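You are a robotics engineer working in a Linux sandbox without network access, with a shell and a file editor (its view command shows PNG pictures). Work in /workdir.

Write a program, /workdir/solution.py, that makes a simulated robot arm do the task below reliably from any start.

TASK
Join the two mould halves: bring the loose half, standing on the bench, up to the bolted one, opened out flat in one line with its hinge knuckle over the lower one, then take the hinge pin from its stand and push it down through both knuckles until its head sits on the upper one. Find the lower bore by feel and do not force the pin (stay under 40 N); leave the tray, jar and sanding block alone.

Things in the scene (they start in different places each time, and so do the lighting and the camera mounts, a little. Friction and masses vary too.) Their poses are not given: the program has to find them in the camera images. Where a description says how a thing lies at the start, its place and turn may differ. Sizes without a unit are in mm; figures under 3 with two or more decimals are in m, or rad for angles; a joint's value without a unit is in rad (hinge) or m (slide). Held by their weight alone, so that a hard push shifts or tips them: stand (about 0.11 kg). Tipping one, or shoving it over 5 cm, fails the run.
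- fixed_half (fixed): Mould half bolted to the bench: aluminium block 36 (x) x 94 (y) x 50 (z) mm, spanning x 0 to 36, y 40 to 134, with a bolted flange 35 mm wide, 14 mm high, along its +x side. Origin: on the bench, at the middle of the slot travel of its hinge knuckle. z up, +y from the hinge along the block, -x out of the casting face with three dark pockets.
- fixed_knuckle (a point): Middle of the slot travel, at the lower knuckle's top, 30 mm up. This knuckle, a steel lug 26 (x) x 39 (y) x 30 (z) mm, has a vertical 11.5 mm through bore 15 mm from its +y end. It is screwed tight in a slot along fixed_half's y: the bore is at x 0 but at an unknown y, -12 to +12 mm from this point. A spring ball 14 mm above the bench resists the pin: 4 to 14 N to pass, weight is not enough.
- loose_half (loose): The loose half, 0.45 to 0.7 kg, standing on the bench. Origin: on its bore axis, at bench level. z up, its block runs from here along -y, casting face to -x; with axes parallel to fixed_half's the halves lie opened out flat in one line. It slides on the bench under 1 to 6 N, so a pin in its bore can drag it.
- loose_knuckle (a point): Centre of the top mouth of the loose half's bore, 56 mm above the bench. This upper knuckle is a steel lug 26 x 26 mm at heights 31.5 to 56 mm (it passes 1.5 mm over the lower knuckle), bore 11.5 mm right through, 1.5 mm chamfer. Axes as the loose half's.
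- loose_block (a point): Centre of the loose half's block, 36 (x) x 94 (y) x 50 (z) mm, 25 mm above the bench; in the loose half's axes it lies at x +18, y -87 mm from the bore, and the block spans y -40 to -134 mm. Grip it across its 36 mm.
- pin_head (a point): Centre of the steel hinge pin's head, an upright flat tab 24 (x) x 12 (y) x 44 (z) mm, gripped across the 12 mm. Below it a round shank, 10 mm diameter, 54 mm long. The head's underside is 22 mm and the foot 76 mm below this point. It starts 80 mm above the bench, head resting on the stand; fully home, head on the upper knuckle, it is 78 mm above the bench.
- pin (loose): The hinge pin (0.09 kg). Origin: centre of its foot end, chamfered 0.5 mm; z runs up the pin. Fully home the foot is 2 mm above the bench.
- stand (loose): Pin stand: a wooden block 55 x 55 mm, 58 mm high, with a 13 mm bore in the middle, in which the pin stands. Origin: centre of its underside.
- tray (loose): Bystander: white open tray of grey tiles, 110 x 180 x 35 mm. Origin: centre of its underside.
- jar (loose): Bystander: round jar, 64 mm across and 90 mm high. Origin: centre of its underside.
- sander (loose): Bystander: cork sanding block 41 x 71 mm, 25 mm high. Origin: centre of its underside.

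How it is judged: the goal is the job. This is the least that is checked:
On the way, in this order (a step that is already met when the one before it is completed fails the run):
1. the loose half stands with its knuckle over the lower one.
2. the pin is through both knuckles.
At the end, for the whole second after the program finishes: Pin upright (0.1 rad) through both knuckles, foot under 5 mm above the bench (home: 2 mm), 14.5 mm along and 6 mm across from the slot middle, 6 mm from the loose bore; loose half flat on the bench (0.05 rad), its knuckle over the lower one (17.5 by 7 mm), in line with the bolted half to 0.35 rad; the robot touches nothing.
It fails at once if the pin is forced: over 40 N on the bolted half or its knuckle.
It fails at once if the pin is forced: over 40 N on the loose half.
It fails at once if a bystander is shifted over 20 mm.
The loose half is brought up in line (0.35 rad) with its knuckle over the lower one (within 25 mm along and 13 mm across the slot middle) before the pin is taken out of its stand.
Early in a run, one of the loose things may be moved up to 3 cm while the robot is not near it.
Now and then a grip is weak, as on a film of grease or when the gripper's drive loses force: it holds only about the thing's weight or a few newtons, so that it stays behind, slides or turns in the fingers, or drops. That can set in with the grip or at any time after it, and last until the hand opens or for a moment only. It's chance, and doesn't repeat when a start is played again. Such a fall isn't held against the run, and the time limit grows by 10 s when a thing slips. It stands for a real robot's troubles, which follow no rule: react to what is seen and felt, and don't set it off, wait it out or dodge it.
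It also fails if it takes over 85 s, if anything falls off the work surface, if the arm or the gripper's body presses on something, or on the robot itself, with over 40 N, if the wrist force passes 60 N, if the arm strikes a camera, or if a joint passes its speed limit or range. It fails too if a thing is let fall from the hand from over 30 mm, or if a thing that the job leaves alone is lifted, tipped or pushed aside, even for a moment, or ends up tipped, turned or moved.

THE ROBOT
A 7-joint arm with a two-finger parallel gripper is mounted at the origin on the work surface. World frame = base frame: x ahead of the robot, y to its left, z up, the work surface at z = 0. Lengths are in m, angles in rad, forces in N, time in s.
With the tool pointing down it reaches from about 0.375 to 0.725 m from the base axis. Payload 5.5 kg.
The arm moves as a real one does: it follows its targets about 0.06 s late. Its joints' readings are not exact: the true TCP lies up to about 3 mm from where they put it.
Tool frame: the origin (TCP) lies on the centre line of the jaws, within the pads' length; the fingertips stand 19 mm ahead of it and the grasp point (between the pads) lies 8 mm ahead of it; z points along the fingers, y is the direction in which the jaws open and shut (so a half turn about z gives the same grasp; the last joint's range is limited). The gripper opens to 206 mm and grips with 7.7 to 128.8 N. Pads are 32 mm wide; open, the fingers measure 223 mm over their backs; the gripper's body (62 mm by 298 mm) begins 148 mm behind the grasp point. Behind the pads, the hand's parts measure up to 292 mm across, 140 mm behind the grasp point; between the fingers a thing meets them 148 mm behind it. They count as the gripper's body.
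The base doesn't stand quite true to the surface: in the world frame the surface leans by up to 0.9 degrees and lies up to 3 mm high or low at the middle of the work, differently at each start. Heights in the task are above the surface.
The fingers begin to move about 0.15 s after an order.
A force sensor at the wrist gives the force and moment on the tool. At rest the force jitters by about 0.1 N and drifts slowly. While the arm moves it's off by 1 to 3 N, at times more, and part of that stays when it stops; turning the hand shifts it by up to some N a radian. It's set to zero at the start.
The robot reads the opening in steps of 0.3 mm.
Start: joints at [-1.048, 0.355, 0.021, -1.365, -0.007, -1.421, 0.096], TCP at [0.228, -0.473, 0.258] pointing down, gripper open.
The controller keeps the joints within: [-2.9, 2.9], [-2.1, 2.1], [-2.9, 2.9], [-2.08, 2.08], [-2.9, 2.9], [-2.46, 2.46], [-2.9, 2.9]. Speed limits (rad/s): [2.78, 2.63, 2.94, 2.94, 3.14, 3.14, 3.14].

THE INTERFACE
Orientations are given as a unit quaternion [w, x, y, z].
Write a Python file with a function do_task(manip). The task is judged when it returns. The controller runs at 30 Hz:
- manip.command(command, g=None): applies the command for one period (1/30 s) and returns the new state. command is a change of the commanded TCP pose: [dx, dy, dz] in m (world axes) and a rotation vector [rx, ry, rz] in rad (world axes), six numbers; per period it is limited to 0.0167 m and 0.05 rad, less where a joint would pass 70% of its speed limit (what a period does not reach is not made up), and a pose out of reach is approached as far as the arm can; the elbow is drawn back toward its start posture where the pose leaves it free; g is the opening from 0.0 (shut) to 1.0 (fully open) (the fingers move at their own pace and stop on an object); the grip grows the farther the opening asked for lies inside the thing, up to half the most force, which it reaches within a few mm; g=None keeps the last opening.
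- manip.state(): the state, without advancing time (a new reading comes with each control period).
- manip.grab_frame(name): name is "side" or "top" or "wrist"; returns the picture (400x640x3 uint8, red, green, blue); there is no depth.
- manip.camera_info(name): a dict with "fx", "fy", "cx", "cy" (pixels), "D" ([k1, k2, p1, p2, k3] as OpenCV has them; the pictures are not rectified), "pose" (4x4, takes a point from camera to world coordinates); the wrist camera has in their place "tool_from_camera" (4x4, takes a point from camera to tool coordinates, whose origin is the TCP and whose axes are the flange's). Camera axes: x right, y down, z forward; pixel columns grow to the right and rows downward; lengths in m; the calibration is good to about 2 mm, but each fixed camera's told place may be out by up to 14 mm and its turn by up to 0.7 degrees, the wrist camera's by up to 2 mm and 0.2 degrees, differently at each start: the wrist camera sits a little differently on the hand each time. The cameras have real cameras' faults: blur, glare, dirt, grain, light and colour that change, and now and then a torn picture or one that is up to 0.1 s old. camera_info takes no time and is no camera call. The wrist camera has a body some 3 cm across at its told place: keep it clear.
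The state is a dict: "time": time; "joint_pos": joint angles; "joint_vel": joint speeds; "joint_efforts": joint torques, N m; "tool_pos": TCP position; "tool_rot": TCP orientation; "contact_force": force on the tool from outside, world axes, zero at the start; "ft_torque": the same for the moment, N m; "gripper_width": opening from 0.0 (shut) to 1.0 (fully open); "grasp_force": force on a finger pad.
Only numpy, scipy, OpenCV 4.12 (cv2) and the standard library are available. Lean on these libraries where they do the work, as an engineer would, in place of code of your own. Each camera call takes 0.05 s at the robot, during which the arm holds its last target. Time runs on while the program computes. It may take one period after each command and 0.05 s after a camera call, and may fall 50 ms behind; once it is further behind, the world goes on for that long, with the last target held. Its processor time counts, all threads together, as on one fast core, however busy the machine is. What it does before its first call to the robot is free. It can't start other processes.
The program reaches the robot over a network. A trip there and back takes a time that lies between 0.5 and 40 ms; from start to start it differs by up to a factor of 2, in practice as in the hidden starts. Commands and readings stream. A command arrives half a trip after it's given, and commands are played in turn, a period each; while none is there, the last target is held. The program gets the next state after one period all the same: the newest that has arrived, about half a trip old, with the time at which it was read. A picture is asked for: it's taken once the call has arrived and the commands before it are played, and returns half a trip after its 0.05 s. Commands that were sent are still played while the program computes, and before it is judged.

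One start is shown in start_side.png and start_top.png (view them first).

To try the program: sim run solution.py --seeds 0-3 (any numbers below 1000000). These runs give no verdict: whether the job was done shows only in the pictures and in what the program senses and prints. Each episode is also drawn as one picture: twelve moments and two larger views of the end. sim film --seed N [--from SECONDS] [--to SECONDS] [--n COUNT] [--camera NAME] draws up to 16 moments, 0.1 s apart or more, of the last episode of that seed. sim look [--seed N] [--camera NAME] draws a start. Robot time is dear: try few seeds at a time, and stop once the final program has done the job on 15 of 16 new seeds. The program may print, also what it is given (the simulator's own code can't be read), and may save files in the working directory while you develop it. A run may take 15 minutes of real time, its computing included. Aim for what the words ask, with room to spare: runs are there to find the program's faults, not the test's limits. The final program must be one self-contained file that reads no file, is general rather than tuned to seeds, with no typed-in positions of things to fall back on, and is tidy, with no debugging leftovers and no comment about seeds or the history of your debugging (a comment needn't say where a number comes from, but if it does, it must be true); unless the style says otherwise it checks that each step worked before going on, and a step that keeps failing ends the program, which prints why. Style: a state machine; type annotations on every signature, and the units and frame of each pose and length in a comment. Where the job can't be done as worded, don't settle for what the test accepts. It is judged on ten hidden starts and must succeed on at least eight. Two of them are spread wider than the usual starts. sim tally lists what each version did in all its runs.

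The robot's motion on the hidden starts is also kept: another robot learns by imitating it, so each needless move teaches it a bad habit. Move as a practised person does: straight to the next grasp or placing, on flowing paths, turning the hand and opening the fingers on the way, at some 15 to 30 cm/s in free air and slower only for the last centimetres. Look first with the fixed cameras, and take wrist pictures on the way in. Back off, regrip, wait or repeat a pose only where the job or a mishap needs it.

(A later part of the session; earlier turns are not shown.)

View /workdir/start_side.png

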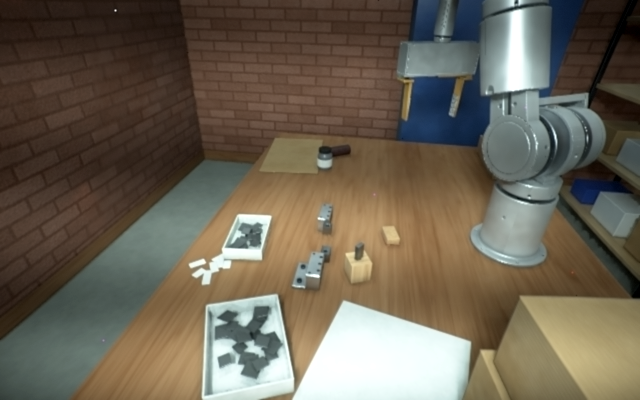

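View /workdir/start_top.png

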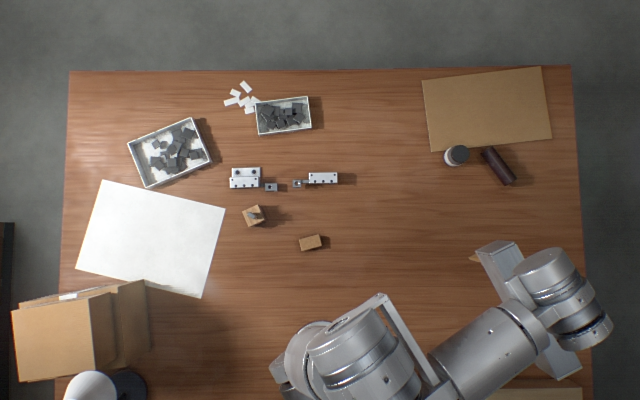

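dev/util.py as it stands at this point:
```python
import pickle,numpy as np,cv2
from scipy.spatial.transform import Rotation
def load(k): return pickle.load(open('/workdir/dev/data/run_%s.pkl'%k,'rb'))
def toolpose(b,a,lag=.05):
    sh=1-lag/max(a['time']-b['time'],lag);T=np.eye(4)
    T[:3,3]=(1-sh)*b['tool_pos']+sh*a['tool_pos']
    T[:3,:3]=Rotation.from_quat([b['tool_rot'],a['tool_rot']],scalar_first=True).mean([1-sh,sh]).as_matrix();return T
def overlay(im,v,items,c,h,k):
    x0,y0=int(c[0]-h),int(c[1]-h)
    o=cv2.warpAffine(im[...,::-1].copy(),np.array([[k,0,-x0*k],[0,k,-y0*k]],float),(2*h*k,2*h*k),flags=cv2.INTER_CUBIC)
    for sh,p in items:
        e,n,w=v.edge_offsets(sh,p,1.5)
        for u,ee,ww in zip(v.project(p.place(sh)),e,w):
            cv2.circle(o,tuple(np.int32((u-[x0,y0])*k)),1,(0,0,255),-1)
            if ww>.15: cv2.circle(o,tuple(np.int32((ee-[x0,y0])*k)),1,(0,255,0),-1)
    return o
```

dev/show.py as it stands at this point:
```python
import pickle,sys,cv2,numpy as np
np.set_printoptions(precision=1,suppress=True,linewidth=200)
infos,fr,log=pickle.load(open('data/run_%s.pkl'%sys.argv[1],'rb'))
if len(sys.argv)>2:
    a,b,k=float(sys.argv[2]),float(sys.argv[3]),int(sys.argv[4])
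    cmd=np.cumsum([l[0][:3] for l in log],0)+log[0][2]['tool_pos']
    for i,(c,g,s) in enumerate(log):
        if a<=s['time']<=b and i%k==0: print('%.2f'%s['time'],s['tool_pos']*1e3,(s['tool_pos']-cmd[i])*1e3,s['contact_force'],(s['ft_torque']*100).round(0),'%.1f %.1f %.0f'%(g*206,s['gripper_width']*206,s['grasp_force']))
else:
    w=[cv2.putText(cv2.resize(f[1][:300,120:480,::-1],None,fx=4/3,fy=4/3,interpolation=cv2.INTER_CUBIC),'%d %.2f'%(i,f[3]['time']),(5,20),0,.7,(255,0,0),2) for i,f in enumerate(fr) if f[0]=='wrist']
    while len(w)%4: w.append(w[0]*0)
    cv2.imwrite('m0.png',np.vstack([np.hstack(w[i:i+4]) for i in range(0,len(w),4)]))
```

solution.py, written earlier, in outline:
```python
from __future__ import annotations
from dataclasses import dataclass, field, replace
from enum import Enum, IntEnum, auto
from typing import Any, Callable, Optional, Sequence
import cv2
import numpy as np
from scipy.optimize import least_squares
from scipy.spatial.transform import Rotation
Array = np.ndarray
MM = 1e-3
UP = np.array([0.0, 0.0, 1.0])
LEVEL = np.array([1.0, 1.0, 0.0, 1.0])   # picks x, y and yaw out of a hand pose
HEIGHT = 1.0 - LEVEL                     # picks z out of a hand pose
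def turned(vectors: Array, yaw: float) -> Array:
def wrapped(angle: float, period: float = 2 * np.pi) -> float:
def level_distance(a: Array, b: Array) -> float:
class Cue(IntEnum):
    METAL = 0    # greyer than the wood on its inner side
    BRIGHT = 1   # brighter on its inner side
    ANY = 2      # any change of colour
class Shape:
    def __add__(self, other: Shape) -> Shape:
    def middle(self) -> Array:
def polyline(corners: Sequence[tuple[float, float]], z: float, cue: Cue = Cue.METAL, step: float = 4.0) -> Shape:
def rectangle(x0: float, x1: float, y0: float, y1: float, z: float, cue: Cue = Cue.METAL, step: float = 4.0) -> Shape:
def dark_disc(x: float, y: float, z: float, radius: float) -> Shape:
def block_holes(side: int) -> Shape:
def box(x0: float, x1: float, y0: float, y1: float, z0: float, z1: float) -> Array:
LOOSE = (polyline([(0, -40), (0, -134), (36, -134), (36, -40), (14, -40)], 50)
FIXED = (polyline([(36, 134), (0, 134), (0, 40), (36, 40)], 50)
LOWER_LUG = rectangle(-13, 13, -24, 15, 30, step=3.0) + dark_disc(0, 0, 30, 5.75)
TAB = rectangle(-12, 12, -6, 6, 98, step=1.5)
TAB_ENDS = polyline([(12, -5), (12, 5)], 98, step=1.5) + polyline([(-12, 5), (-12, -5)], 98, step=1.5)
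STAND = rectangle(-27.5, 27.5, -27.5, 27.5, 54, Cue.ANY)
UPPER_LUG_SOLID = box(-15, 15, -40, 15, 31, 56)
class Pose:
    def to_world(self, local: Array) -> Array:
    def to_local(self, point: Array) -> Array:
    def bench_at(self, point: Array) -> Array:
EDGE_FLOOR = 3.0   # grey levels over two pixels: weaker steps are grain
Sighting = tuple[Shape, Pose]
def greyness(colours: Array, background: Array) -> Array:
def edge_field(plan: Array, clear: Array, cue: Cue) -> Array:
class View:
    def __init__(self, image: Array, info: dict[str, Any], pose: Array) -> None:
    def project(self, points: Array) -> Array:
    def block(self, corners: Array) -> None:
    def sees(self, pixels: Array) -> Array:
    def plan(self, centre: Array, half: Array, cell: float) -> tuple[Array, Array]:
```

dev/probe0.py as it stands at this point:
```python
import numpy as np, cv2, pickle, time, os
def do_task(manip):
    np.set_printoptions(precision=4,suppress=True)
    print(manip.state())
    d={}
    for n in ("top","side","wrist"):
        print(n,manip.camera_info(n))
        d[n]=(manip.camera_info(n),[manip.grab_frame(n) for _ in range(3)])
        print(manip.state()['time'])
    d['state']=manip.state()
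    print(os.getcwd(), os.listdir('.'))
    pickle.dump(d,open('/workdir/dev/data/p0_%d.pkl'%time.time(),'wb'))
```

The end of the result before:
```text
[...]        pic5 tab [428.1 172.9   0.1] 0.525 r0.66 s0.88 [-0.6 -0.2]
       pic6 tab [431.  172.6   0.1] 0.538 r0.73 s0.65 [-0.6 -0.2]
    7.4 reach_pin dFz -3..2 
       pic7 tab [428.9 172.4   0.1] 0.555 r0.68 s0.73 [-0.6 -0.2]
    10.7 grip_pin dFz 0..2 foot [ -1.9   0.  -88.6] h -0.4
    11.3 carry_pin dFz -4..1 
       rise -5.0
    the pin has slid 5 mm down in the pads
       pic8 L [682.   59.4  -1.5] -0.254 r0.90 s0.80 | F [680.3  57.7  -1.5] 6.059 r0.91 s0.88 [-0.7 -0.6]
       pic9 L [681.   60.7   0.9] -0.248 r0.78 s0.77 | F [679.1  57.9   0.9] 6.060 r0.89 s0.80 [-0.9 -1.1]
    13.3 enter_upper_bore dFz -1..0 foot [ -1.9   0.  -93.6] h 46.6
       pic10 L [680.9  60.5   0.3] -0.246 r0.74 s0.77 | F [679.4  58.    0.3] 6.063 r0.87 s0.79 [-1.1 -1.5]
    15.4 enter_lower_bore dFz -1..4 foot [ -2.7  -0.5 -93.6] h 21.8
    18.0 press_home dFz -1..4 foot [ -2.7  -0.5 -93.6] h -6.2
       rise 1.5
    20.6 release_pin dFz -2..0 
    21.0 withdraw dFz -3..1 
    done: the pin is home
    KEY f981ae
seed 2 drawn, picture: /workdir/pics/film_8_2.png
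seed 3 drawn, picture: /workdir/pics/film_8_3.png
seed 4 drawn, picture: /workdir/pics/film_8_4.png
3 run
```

```bash
cd /workdir/dev; cat > ov.py <<'E'
import sys;sys.path.insert(0,'/workdir')
from util import *
import solution as S
SH={'L':S.LOOSE,'F':S.FIXED,'lug':S.LOWER_LUG,'tab':S.TAB,'?':S.FIXED}
def events(k): return pickle.load(open('/workdir/dev/data/ev_%s.pkl'%k,'rb'))
def mkview(I,fr,i,R,c,clear=None):
    T=np.eye(4);T[:3,:3]=R;T[:3,3]=c;v=S.View(fr[i][1],I[fr[i][0]],T)
    if clear is not None: v.clear=clear
    return v
def crop(im,v,items,c,h,size=320,txt=''):
    k=size/2/h;x0,y0=c[0]-h,c[1]-h
    o=cv2.warpAffine(im[...,::-1].copy(),np.array([[k,0,-x0*k],[0,k,-y0*k]],float),(size,size),flags=cv2.INTER_CUBIC)
    for sh,p in items:
        for u in v.project(p.to_world(sh.points)): cv2.circle(o,tuple(np.int32(np.round((u-[x0,y0])*k))),1 if k>3 else 0,(0,0,255),-1)
    return cv2.putText(o,txt,(3,15),0,.5,(255,0,0),2)
def sheet(w,n=6,name='m0.png'):
    while len(w)%n: w.append(w[0]*0)
    cv2.imwrite('/workdir/dev/'+name,np.vstack([np.hstack(w[i:i+n]) for i in range(0,len(w),n)]))
if __name__=='__main__':
    w=[]
    for k in sys.argv[2:]:
        I,fr,log=load(k)
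        for e in events(k):
            if sys.argv[1]=='tab' and e[0]=='fit' and e[2][0][0]=='tab':
                v=mkview(I,fr,e[1],e[3],e[4]);p=S.Pose(**e[2][0][2]);w.append(crop(fr[e[1]][1],v,[(S.TAB,p)],v.project(p.to_world(S.TAB.points)).mean(0),45,txt='%s %d %.2f'%(k,e[1],p.score)))
            if sys.argv[1]=='rise' and e[0]=='rise':
                v=mkview(I,fr,e[1],e[6],e[7]);p=S.Pose(**e[2]);p=S.replace(p,pos=p.pos+S.UP*(e[5] or 0));w.append(crop(fr[e[1]][1],v,[(S.TAB_ENDS,p)],(297,232),40,txt='%s %d %s'%(k,e[1],e[5] and round(e[5]*1e3))))
    sheet(w)
E
python3 ov.py rise dfb932 93cdb3 f981ae 7b5a88 eb8137; mv m0.png m1.png; python3 ov.py tab dfb932 93cdb3 eb8137 f981ae 7b5a88
```

View /workdir/dev/m0.png

View /workdir/dev/m1.png

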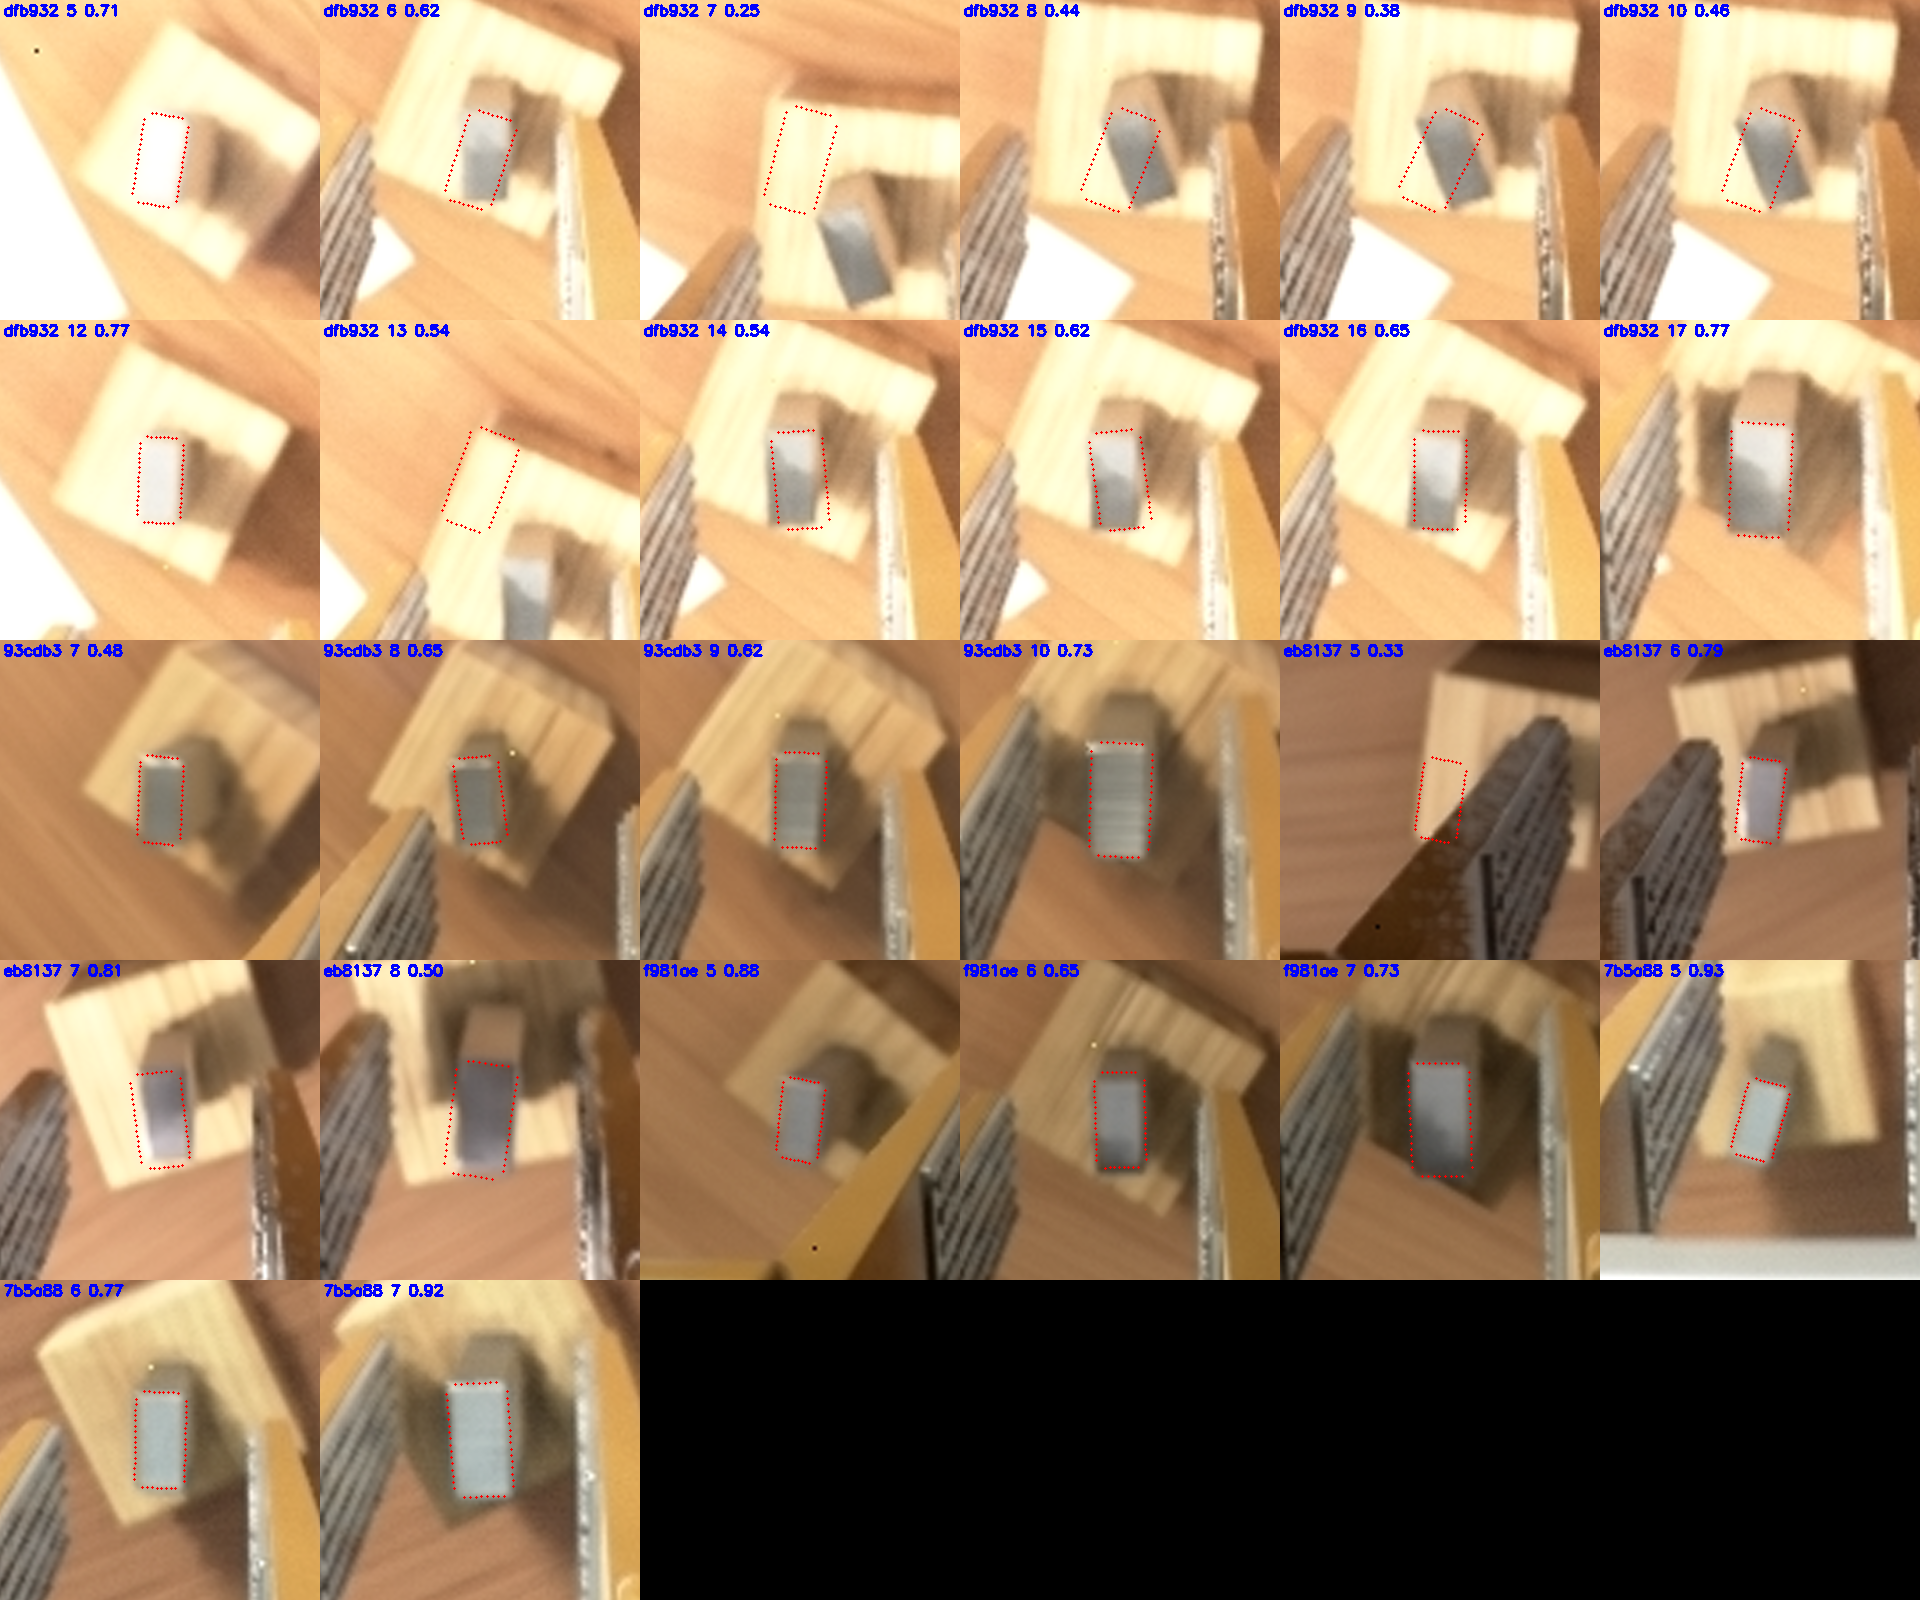

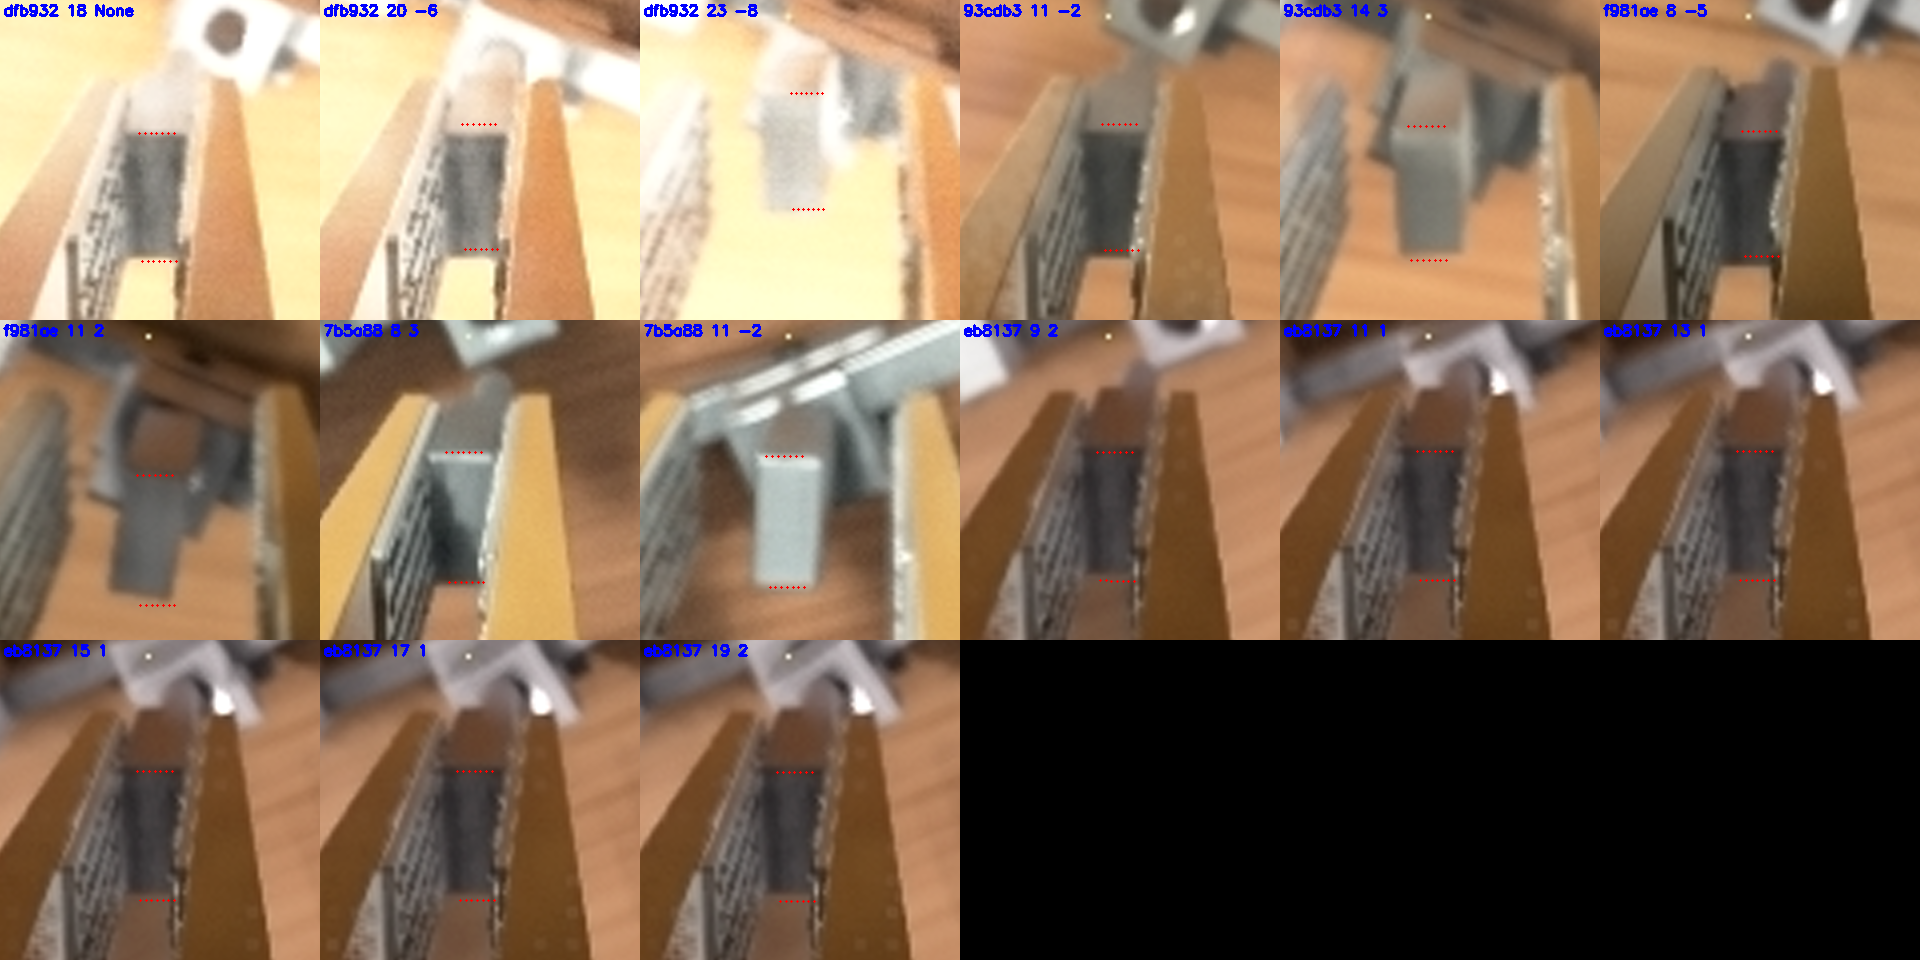

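```bash
cd /workdir/dev; python3 show.py eb8137 11.2 12.5 3; python3 show.py eb8137 14.8 16.2 1;echo; python3 show.py dfb932 23.6 24.3 1; echo;python3 show.py dfb932 26.0 31.2 3; echo; python3 show.py 93cdb3 18.3 22.4 3
```

```text
11.26 [394.7 191.1 101. ] [-0.4 -0.   7.6] [-0.6  0.1 -0.8] [-4.  1. -1.] 40.0 40.1 0
11.36 [394.6 189.6  92.5] [-0.4 -1.5  4.5] [-0.8  0.3 -0.5] [-2.  1. -1.] 40.0 40.1 0
11.46 [394.7 189.4  87. ] [-0.3 -1.8  1.8] [-1.1 -0.1 -1.1] [-2.  1. -1.] 40.0 40.1 0
11.56 [394.8 190.1  84.8] [-0.2 -1.1  0.1] [-0.8  0.3 -1. ] [-1.  2.  0.] 40.0 40.1 0
11.75 [395.3 190.6  84.5] [ 0.2 -0.5 -0.1] [-0.9  0.1 -0.4] [-1.  1. -1.] 8.0 40.1 0
11.85 [395.2 190.7  84.5] [ 0.2 -0.5 -0.1] [-0.8  0.  -0.2] [-3.  1. -1.] 8.0 31.3 0
11.95 [395.2 190.8  84.4] [ 0.2 -0.3 -0.2] [-0.6  0.3 -0.4] [ 1.  3. -0.] 8.0 12.3 0
12.05 [395.2 191.   84.3] [ 0.1 -0.2 -0.3] [ 0.4 -1.2  7.9] [-36. -40.  -1.] 8.0 11.8 64
12.15 [395.2 190.9  84.3] [ 0.1 -0.2 -0.5] [-1.5 -1.3 15. ] [-43.  19.   1.] 8.0 11.8 64
12.25 [395.2 191.   84.3] [ 0.2 -0.2 -2.7] [-2.6 -2.9 20.9] [-91.  60.   0.] 8.0 11.8 64
12.35 [395.3 191.4  84.9] [ 0.3  0.3 -8.7] [ 1.2  1.  -1.7] [  5. -20.   0.] 8.0 11.8 64
12.45 [391.1 190.1  89.4] [ -4.   -1.  -15.9] [-1.2  0.2 -3.5] [ 2. 11. -0.] 8.0 11.8 64
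14.81 [463.4  59.9 149.7] [1.2 0.7 2.6] [-0.3 -0.  -0.5] [-1. -5. -0.] 8.0 11.8 64
14.84 [463.3  60.  149. ] [1.2 0.9 2.3] [-0.8 -0.2 -1.1] [-1. -4.  0.] 8.0 11.8 64
14.88 [462.9  60.1 148.2] [0.9 1.  2. ] [-0.7  0.2 -1.1] [-1. -2. -0.] 8.0 11.8 64
14.91 [462.4  60.1 147.4] [0.4 1.  1.7] [-1.   0.1 -1.3] [-1.  2. -0.] 8.0 11.8 64
14.94 [461.8  60.1 146.7] [-0.1  1.   1.5] [-1.3  0.3 -1.3] [-2.  5.  0.] 8.0 11.8 64
14.97 [461.4  60.1 146.1] [-0.5  1.   1.3] [-1.3  0.3 -1.3] [-1.  5. -0.] 8.0 11.8 64
15.01 [461.2  60.1 145.5] [-0.7  1.1  1.1] [-1.4  0.1 -1.6] [ 2.  5. -0.] 8.0 11.8 64
15.04 [461.2  60.  145.1] [-0.8  0.9  1.1] [-1.4 -0.1 -1.1] [0. 4. 1.] 8.0 11.8 64
15.07 [461.3  59.8 144.7] [-0.7  0.7  1.2] [-1.1 -0.3 -1.1] [-2.  4. -1.] 8.0 11.8 64
15.11 [461.5  59.6 144.4] [-0.5  0.5  1.3] [-0.7  0.3 -0.9] [-3.  2.  0.] 8.0 11.8 64
15.14 [461.7  59.5 144. ] [-0.3  0.4  1.4] [-0.7  0.3 -0.9] [-2.  0. -0.] 8.0 11.8 64
15.18 [461.9  59.4 143.7] [-0.1  0.3  1.5] [-0.5  0.2 -0.7] [-1.  1.  0.] 8.0 11.8 64
15.21 [462.   59.4 143.3] [0.1 0.3 1.5] [-1.   0.3 -0.9] [-2.  0. -1.] 8.0 11.8 64
15.24 [462.1  59.3 142.9] [0.2 0.2 1.6] [-1.1  0.2 -0.7] [-1. -0.  0.] 8.0 11.8 64
15.28 [462.1  59.3 142.5] [0.2 0.2 1.6] [-1.   0.2 -0.9] [-1.  0. -1.] 8.0 11.8 64
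15.31 [462.1  59.2 142. ] [0.2 0.2 1.5] [-1.   0.2 -1.2] [-2.  0. -0.] 8.0 11.8 64
15.34 [462.1  59.2 141.6] [0.1 0.1 1.5] [-0.8  0.3 -0.9] [-1.  1. -0.] 8.0 11.8 64
15.38 [462.   59.1 141.1] [0.1 0.1 1.5] [-0.5  0.4 -1. ] [-1.  2. -1.] 8.0 11.8 64
15.41 [462.   59.1 140.7] [0.  0.  1.5] [-0.7  0.3 -1.1] [-1.  2.  0.] 8.0 11.8 64
15.44 [461.9  59.1 140.2] [-0.  -0.   1.5] [-1.  -0.2 -1.3] [-2.  2. -1.] 8.0 11.8 64
15.47 [461.9  59.  139.8] [-0.  -0.   1.4] [-0.8  0.3 -1.1] [-1.  2.  0.] 8.0 11.8 64
15.51 [461.9  59.  139.4] [-0.  -0.1  1.5] [-0.5  0.2 -1.2] [-1.  2. -0.] 8.0 11.8 64
15.54 [461.9  59.  138.9] [-0.  -0.1  1.5] [-0.4  0.1 -1.1] [0. 1. 0.] 8.0 11.8 64
15.57 [461.9  59.  138.5] [-0.  -0.1  1.5] [-0.7  0.  -1.5] [-2.  1.  0.] 8.0 11.8 64
15.61 [462.   59.  138.1] [-0.  -0.1  1.5] [-0.8  0.4 -1.1] [ 0.  1. -0.] 8.0 11.8 64
15.64 [462.   59.  137.6] [ 0.  -0.1  1.5] [-0.4  0.4 -0.7] [-2.  2.  0.] 8.0 11.8 64
15.68 [462.   59.  137.2] [ 0.  -0.1  1.5] [-0.4  0.4 -1.1] [-1.  1. -0.] 8.0 11.8 64
15.71 [462.   59.  136.8] [ 0.  -0.1  1.5] [-0.3  0.1 -1. ] [-0.  1. -0.] 8.0 11.8 64
15.74 [462.   59.  136.4] [ 0.1 -0.1  1.5] [-0.6  0.7  3.4] [12. 13. -0.] 8.0 11.8 64
15.78 [462.1  59.  136. ] [ 0.1 -0.1  1.6] [-1.1  1.5  5.6] [41. 19. -0.] 8.0 11.8 64
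15.81 [462.2  59.1 135.7] [ 0.2 -0.   1.7] [-1.3  1.5  6.2] [48. 20.  2.] 8.0 11.8 64
15.84 [462.3  59.2 135.3] [0.3 0.1 1.8] [-1.5  2.1  7.2] [72. 28.  1.] 8.0 11.8 64
15.88 [462.4  59.3 135. ] [0.4 0.2 2. ] [-1.8  1.8 14.6] [64. 42.  0.] 8.0 11.8 64
15.91 [462.5  59.3 134.7] [0.6 0.2 0. ] [-3.2  2.4 22. ] [72. 84.  1.] 8.0 11.8 64
15.94 [462.6  59.3 134.5] [ 0.7  0.2 -0.3] [-3.9  3.  26.8] [101. 112.   1.] 8.0 11.8 64
15.97 [462.6  59.2 134.4] [ 0.7  0.1 -0.7] [-3.8  3.  24.5] [105. 112.   0.] 8.0 11.8 64
16.01 [462.7  59.2 134.4] [ 0.7  0.2 -1.2] [-4.3  3.3 25.1] [110. 125.   1.] 8.0 11.8 64
16.04 [462.8  59.2 134.4] [ 0.8  0.2 -2.1] [-5.   3.1 25.7] [111. 134.   0.] 8.0 11.8 64
16.07 [462.8  59.2 134.3] [ 0.8  0.2 -3.2] [-5.2  3.5 25.9] [114. 145.   0.] 8.0 11.8 64
16.11 [462.9  59.3 134.3] [ 0.9  0.2 -4.6] [-5.3  3.6 26.5] [122. 152.   2.] 8.0 11.8 64
16.14 [462.6  59.2 134.3] [ 0.7  0.1 -6.1] [-2.9  3.9 25.2] [137.  55.   1.] 8.0 11.8 64
16.18 [462.2  59.1 134.5] [ 0.3  0.  -7.6] [ 0.6  3.4 14.6] [126. -46.   1.] 8.0 11.8 64

23.60 [568.7   2.5 149. ] [ 0.1 -0.4  1.4] [-6.  -2.9 -0.9] [-13.  23.   6.] 8.0 11.8 64
23.63 [568.7   2.5 148.5] [ 0.1 -0.4  1.4] [-6.1 -3.1 -1. ] [-13.  22.   6.] 8.0 11.8 64
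23.67 [568.7   2.5 148.1] [ 0.1 -0.4  1.4] [-6.9 -3.  -1.1] [-12.  23.   5.] 8.0 11.8 64
23.70 [568.7   2.5 147.7] [ 0.1 -0.4  1.4] [-6.7 -3.  -0.6] [-13.  22.   5.] 8.0 11.8 64
23.73 [568.7   2.5 147.2] [ 0.1 -0.4  1.4] [-6.5 -3.1 -0.8] [-14.  22.   6.] 8.0 11.8 64
23.77 [568.7   2.5 146.8] [ 0.1 -0.4  1.4] [-6.4 -2.7 -0.6] [-11.  22.   6.] 8.0 11.8 64
23.80 [568.7   2.5 146.4] [ 0.1 -0.4  1.4] [-6.1 -2.8 -0.9] [-12.  22.   6.] 8.0 11.8 64
23.83 [568.7   2.5 146. ] [ 0.2 -0.4  1.4] [-6.  -3.  -0.8] [-12.  22.   6.] 8.0 11.8 64
23.87 [568.7   2.5 145.5] [ 0.2 -0.4  1.4] [-6.5 -2.8 -0.9] [-13.  23.   6.] 8.0 11.8 64
23.90 [568.7   2.5 145.1] [ 0.2 -0.4  1.4] [-6.1 -2.7 -0.9] [-12.  21.   7.] 8.0 11.8 64
23.93 [568.7   2.5 144.7] [ 0.2 -0.4  1.5] [-6.  -2.9 -1.1] [-11.  22.   6.] 8.0 11.8 64
23.97 [568.7   2.5 144.2] [ 0.2 -0.4  1.5] [-6.2 -2.9 -1. ] [-12.  22.   6.] 8.0 11.8 64
24.00 [568.7   2.5 143.8] [ 0.1 -0.4  1.5] [-6.6 -3.  -1. ] [-13.  23.   6.] 8.0 11.8 64
24.03 [568.8   2.5 143.3] [ 0.2 -0.4  1.6] [-6.5 -3.1 -1.2] [-12.  22.   6.] 8.0 11.8 64
24.07 [568.8   2.5 142.9] [ 0.2 -0.4  1.6] [-6.6 -2.6 -1.1] [-12.  21.   5.] 8.0 11.8 64
24.10 [568.8   2.5 142.4] [ 0.2 -0.4  1.7] [-6.3 -2.8 -0.2] [-11.  23.   6.] 8.0 11.8 64
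24.13 [568.8   2.6 141.9] [ 0.2 -0.3  1.8] [-6.4 -1.8  4.8] [31. 26.  6.] 8.0 11.8 64
24.17 [568.9   2.6 141.5] [ 0.3 -0.3  1.9] [-6.5 -1.7  5.2] [35. 24.  7.] 8.0 11.8 64
24.20 [569.1   2.7 141.1] [ 0.5 -0.2  2.1] [-6.3 -1.6  5.5] [38. 24.  7.] 8.0 11.8 64
24.23 [569.2   2.7 140.6] [ 0.6 -0.2  2.2] [-6.5 -1.8 11.4] [27. 31.  6.] 8.0 11.8 64
24.27 [569.3   2.6 140.2] [ 0.7 -0.2  0.1] [-7.7 -1.4 18.9] [47. 66.  8.] 8.0 11.8 64
24.30 [569.3   2.6 140. ] [ 0.7 -0.3 -0.3] [-7.3 -0.9 20.6] [72. 52.  8.] 8.0 11.8 64

26.02 [568.9   3.5 147.6] [ 0.5 -0.3  2.8] [-6.6 -2.9 -0.6] [-11.  23.   6.] 8.0 11.8 64
26.12 [568.9   3.5 145.6] [ 0.5 -0.3  2.5] [-5.9 -3.1 -0.6] [-12.  22.   6.] 8.0 11.8 64
26.30 [567.9   3.4 142.9] [-0.5 -0.4  1. ] [-6.5 -2.8 -1.2] [-11.  25.   6.] 8.0 11.8 64
26.40 [568.9   3.4 142.3] [ 0.5 -0.1  2.2] [-6.7 -3.1  2.6] [-5. 43.  6.] 8.0 11.8 64
26.50 [569.1   3.4 140.8] [ 0.7 -0.  -0. ] [-5.3 -1.5  6.4] [ 31. -22.   7.] 8.0 11.8 64
26.60 [569.1   3.2 140.7] [ 0.7 -0.4  0.3] [-6.3 -1.5  8.5] [46.  8.  7.] 8.0 11.8 64
26.70 [569.2   3.3 140.7] [ 0.9 -0.4  0.2] [-6.5 -1.8  8.9] [27. 23.  7.] 8.0 11.8 64
26.80 [569.3   3.3 140.7] [ 1.2 -0.4  0.2] [-6.7 -2.5  9.5] [15. 31.  6.] 8.0 11.8 64
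26.90 [569.1   3.3 140.5] [ 1.3 -0.2 -0.1] [-5.3 -2.  13.5] [ 34. -33.   6.] 8.0 11.8 64
27.00 [568.9   3.3 140.3] [ 1.3  0.1 -0.3] [-4.4 -0.9 16.2] [ 62. -72.   6.] 8.0 11.8 64
27.10 [569.    3.1 140.2] [ 1.2  0.4 -0.5] [-4.7  0.1 18.2] [103. -46.   7.] 8.0 11.8 64
27.20 [569.1   2.9 140.1] [ 0.8  0.5 -0.6] [-5.5  1.  19.6] [144. -26.   7.] 8.0 11.8 64
27.30 [569.2   2.8 140. ] [ 0.4  0.4 -0.8] [-5.9  1.8 21. ] [169.  -0.   9.] 8.0 11.8 64
27.40 [569.3   2.8 140. ] [-0.   0.1 -0.9] [-6.8  1.6 22.5] [165.  31.   9.] 8.0 11.8 64
27.50 [569.5   3.  139.9] [-0.2 -0.2 -1.1] [-7.6  1.1 23.3] [134.  59.   8.] 8.0 11.8 64
27.60 [569.6   3.1 139.9] [-0.2 -0.7 -1.2] [-8.4  0.  24. ] [103.  83.   7.] 8.0 11.8 64
27.70 [569.6   3.2 139.9] [ 0.1 -1.1 -1.2] [-8.9 -0.7 24.2] [ 79. 101.   8.] 8.0 11.8 64
27.80 [569.7   3.3 139.9] [ 0.6 -1.5 -1.3] [-9.1 -0.9 24.6] [ 63. 112.   7.] 8.0 11.8 64
27.90 [569.7   3.3 139.9] [ 1.1 -1.7 -1.3] [-9.6 -1.3 24.8] [ 54. 120.   7.] 8.0 11.8 64
28.00 [569.8   3.4 139.9] [ 1.8 -1.7 -1.3] [-9.5 -1.3 24.9] [ 50. 120.   6.] 8.0 11.8 64
28.10 [569.6   3.4 139.8] [ 2.2 -1.6 -1.5] [-7.8 -1.  29.1] [66. 64.  6.] 8.0 11.8 64
28.20 [569.2   3.3 139.7] [ 2.3 -1.3 -1.5] [-4.5 -0.9 25.6] [ 65. -66.   7.] 8.0 11.8 64
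28.30 [568.8   3.4 139.7] [ 2.3 -0.8 -1.3] [-3.1 -0.7 26.3] [  64. -112.    6.] 8.0 11.8 64
28.40 [566.6   3.2 138.4] [ 0.2 -0.9 -0.4] [-6.9 -3.3  0.3] [-17.  29.   5.] 8.0 11.8 64
28.50 [565.5   3.  136.6] [-1.2 -0.6 -1.2] [-6.3 -3.5 -1.2] [-18.   8.   6.] 8.0 11.8 64
28.60 [565.5   2.7 136. ] [-1.1 -0.9 -0.6] [-6.1 -3.2 -1.2] [-16.  23.   6.] 8.0 11.8 64
28.70 [566.5   3.1 135.7] [-0.2 -0.5  0.2] [-6.  -2.8 -0.6] [-11.  20.   5.] 8.0 11.8 64
28.80 [566.7   3.3 135.3] [ 0.1 -0.3  0.7] [-6.5 -3.2 -0.7] [-25.  35.   6.] 8.0 11.8 64
28.90 [566.7   3.2 134.6] [ 0.  -0.3  0.9] [-6.6 -3.3 -0.7] [-19.  30.   6.] 8.0 11.8 64
29.00 [566.7   3.1 134.1] [ 0.1 -0.4  1.3] [-6.3 -3.2 -0.6] [-23.  36.   6.] 8.0 11.8 64
29.10 [566.9   3.1 133.7] [ 0.3 -0.5  1.8] [-6.7 -3.3 -0.5] [-25.  38.   6.] 8.0 11.8 64
29.20 [567.1   3.3 133.2] [ 0.5 -0.3  2. ] [-6.7 -3.8 -0.6] [-30.  38.   6.] 8.0 11.8 64
29.30 [567.2   3.5 132.7] [ 0.6 -0.1  2.1] [-6.6 -3.9 -0.9] [-48.  35.   5.] 8.0 11.8 64
29.40 [567.3   3.5 132.5] [ 0.6 -0.1  2.2] [-6.7 -3.9 -0.7] [-42.  36.   6.] 8.0 11.8 64
29.50 [567.4   3.3 132.2] [ 0.7 -0.3  2.1] [-6.4 -2.6 -0.6] [-15.  26.   6.] 8.0 11.8 64
29.60 [567.3   3.4 131.4] [ 0.7 -0.2  1.9] [-6.5 -2.8 -1. ] [-14.  23.   6.] 8.0 11.8 64
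29.70 [567.2   3.4 130.3] [ 0.6 -0.2  1.7] [-6.  -2.9 -1.4] [-12.  21.   6.] 8.0 11.8 64
29.80 [566.9   3.3 129. ] [ 0.2 -0.3  1.3] [-6.5 -2.7 -0.8] [-13.  24.   6.] 8.0 11.8 64
29.90 [566.7   3.2 127.9] [ 0.1 -0.4  1.1] [-6.3 -2.6 -1.2] [-11.  23.   6.] 8.0 11.8 64
30.00 [566.7   3.2 127. ] [ 0.1 -0.4  1.1] [-6.3 -2.8 -1.2] [-11.  22.   6.] 8.0 11.8 64
30.10 [566.8   3.1 126.2] [ 0.2 -0.4  1.1] [-6.3 -3.1 -0.5] [-12.  22.   6.] 8.0 11.8 64
30.20 [566.8   3.1 125.3] [ 0.2 -0.5  1.2] [-6.3 -3.  -0.9] [-12.  23.   6.] 8.0 11.8 64
30.30 [566.8   3.1 124.3] [ 0.1 -0.5  1.1] [-6.1 -2.9 -0.9] [-12.  22.   5.] 8.0 11.8 64
30.40 [566.8   3.1 123.4] [ 0.1 -0.5  1.1] [-6.  -2.8 -0.8] [-11.  22.   5.] 8.0 11.8 64
30.50 [566.8   3.1 122.5] [ 0.1 -0.5  1.3] [-6.1 -2.8 -0.9] [-11.  22.   5.] 8.0 11.8 64
30.60 [566.8   3.1 121.5] [ 0.2 -0.5  1.4] [-6.1 -3.2 -0.6] [-12.  21.   6.] 8.0 11.8 64
30.70 [566.8   3.1 120.2] [ 0.2 -0.5  1.6] [-6.5 -2.7 -0.7] [-12.  22.   5.] 8.0 11.8 64
30.80 [566.8   3.1 118.7] [ 0.2 -0.5  1.8] [-6.4 -2.8 -0.9] [-11.  22.   5.] 8.0 11.8 64
30.90 [566.8   3.1 117. ] [ 0.2 -0.4  1.8] [-6.3 -3.  -0.6] [-12.  22.   6.] 8.0 11.8 64
31.00 [567.    3.1 115.5] [ 0.4 -0.5  2.2] [-9.1 -3.5 22.2] [-20. 106.   7.] 8.0 11.8 64
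31.10 [566.6   2.8 114.4] [-0.1 -0.8 -0.6] [-7.6 -6.1 -1.3] [-125.   65.    6.] 40.0 11.8 64
31.20 [566.6   2.8 114.4] [-0.  -0.7 -0.6] [-5.4 -2.3  0.6] [-6. 12.  7.] 40.0 13.6 0

18.34 [622.5  76.9 118.2] [ 0.4 -0.4  1.8] [ 0.2  1.7 -1. ] [-2.  0. -0.] 8.0 11.8 64
18.44 [622.3  76.9 116.9] [ 0.3 -0.4  1.4] [-0.2  1.8 -0.5] [-4.  0. -0.] 8.0 11.8 64
18.54 [622.2  76.9 115.8] [ 0.1 -0.4  1.2] [-0.4  1.7 -1. ] [-3.  1. -1.] 8.0 11.8 64
18.64 [622.2  76.9 114.9] [ 0.1 -0.4  1.2] [-0.2  1.9 -0.8] [-3.  0. -1.] 8.0 11.8 64
18.74 [622.3  76.9 114.2] [ 0.2 -0.4  1.5] [-1.1  2.4  7.9] [ 9. 35. -0.] 8.0 11.8 64
18.84 [622.4  76.8 113.9] [ 0.3 -0.5 -0. ] [-2.   2.3 10.9] [19. 70. -1.] 8.0 11.8 64
18.94 [622.6  76.8 113.9] [ 0.4 -0.6  0.3] [0.6 2.  7.3] [  0. -30.   0.] 8.0 11.8 64
19.04 [622.6  77.2 113.8] [ 0.6 -0.4  0.9] [ 1.2  2.9 -0.5] [ 48. -51.   1.] 8.0 11.8 64
19.14 [622.5  77.7 113.3] [0.8 0.1 0.6] [ 0.9  2.2 -0.7] [ 19. -41.  -0.] 8.0 11.8 64
19.24 [622.2  77.6 112.6] [0.5 0.  0.6] [2.8 3.3 0.1] [  68. -117.    0.] 8.0 11.8 64
19.34 [622.2  77.6 112.1] [ 0.5 -0.   0.7] [ 3.3  3.6 -0.1] [  73. -127.    0.] 8.0 11.8 64
19.44 [622.2  77.6 111.7] [ 0.5 -0.   0.8] [ 3.7  3.9 -0.2] [  82. -134.    1.] 8.0 11.8 64
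19.54 [622.2  77.5 111.4] [ 0.5 -0.1  0.8] [ 3.8  4.6 -0. ] [  92. -145.    0.] 8.0 11.8 64
19.64 [622.2  77.5 111.1] [ 0.5 -0.1  0.8] [ 3.9  4.5 -0.2] [  99. -153.   -1.] 8.0 11.8 64
19.74 [622.2  77.5 110.9] [ 0.  -0.4  1.9] [ 3.4  4.4 -0.2] [  97. -144.   -1.] 8.0 11.8 64
19.84 [622.5  77.6 110.3] [ 0.3 -0.3  3. ] [ 1.3  2.9 -0. ] [ 48. -55.   0.] 8.0 11.8 64
19.94 [622.5  77.5 108.4] [ 0.3 -0.4  2.6] [ 2.3  4.3 -0.6] [ 80. -91.   1.] 8.0 11.8 64
20.04 [622.4  77.6 106.3] [ 0.2 -0.3  2.3] [ 3.   4.2 -0.1] [  88. -120.    1.] 8.0 11.8 64
20.14 [622.4  77.6 104.4] [ 0.2 -0.3  2.2] [ 3.4  4.4 -0.1] [  88. -123.    0.] 8.0 11.8 64
20.24 [622.5  77.7 102.5] [ 0.3 -0.3  2.1] [ 3.3  4.4 -0.3] [  95. -126.   -1.] 8.0 11.8 64
20.34 [622.4  77.7 100.8] [ 0.2 -0.2  1.8] [3.2 4.5 1.9] [ 119. -120.    0.] 8.0 11.8 64
20.44 [622.4  77.8  99.4] [ 0.2 -0.2  1.6] [3.2 5.2 1.9] [ 121. -121.   -1.] 8.0 11.8 64
20.54 [622.4  77.8  98.3] [ 0.2 -0.1  1.3] [3.6 5.3 0.9] [ 126. -125.    0.] 8.0 11.8 64
20.64 [622.4  77.8  97.3] [ 0.2 -0.1  1.2] [3.4 5.4 1.1] [ 127. -126.    0.] 8.0 11.8 64
20.74 [622.4  77.8  96.5] [ 0.2 -0.1  1.2] [3.2 5.3 1.3] [ 127. -124.    1.] 8.0 11.8 64
20.84 [622.4  77.8  95.7] [ 0.2 -0.1  1.2] [3.2 5.1 1.1] [ 127. -122.    0.] 8.0 11.8 64
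20.94 [622.4  77.8  95. ] [ 0.2 -0.1  1.2] [3.1 5.3 1.1] [ 128. -123.   -0.] 8.0 11.8 64
21.04 [622.5  77.8  94.2] [ 0.3 -0.1  1.2] [3.3 5.9 1.4] [ 129. -123.    0.] 8.0 11.8 64
21.14 [622.5  77.8  93.4] [ 0.3 -0.1  1.3] [3.3 5.6 1. ] [ 130. -123.    0.] 8.0 11.8 64
21.24 [622.5  77.8  92.6] [ 0.3 -0.1  1.3] [3.1 5.8 1.2] [ 130. -124.   -1.] 8.0 11.8 64
21.34 [622.5  77.8  91.8] [ 0.3 -0.1  1.3] [3.3 5.5 1.1] [ 130. -124.    0.] 8.0 11.8 64
21.44 [622.5  77.8  91. ] [ 0.3 -0.1  1.2] [3.4 5.4 1. ] [ 132. -125.    1.] 8.0 11.8 64
21.54 [622.5  77.9  90.2] [ 0.3 -0.1  1.3] [3.6 5.7 1.1] [ 132. -126.    1.] 8.0 11.8 64
21.64 [622.5  77.9  89.4] [ 0.3 -0.1  1.3] [3.5 5.6 1.2] [ 133. -126.    0.] 8.0 11.8 64
21.74 [622.5  77.9  88.6] [ 0.3 -0.   1.3] [3.4 5.5 1.4] [ 133. -126.    1.] 8.0 11.8 64
21.84 [622.5  77.9  87.8] [ 0.3 -0.   1.3] [3.8 5.2 1.1] [ 133. -126.   -0.] 8.0 11.8 64
21.94 [622.5  77.9  87. ] [ 0.3 -0.   1.3] [3.6 5.2 1.4] [ 135. -127.    1.] 8.0 11.8 64
22.04 [622.6  77.9  86.3] [ 0.4 -0.   1.4] [2.8 5.9 6.2] [148. -98.  -0.] 8.0 11.8 64
22.14 [622.6  77.9  85.7] [ 0.4 -0.   1.6] [2.  6.  7.4] [144. -76.  -0.] 8.0 11.8 64
22.24 [622.7  78.   85.3] [0.5 0.1 0.2] [ 0.4  7.3 21.9] [177.  -5.   2.] 40.0 11.8 64
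22.34 [622.7  78.   85.3] [0.5 0.1 0.2] [-0.4  7.2 21.8] [176.  18.   2.] 40.0 11.8 64
```

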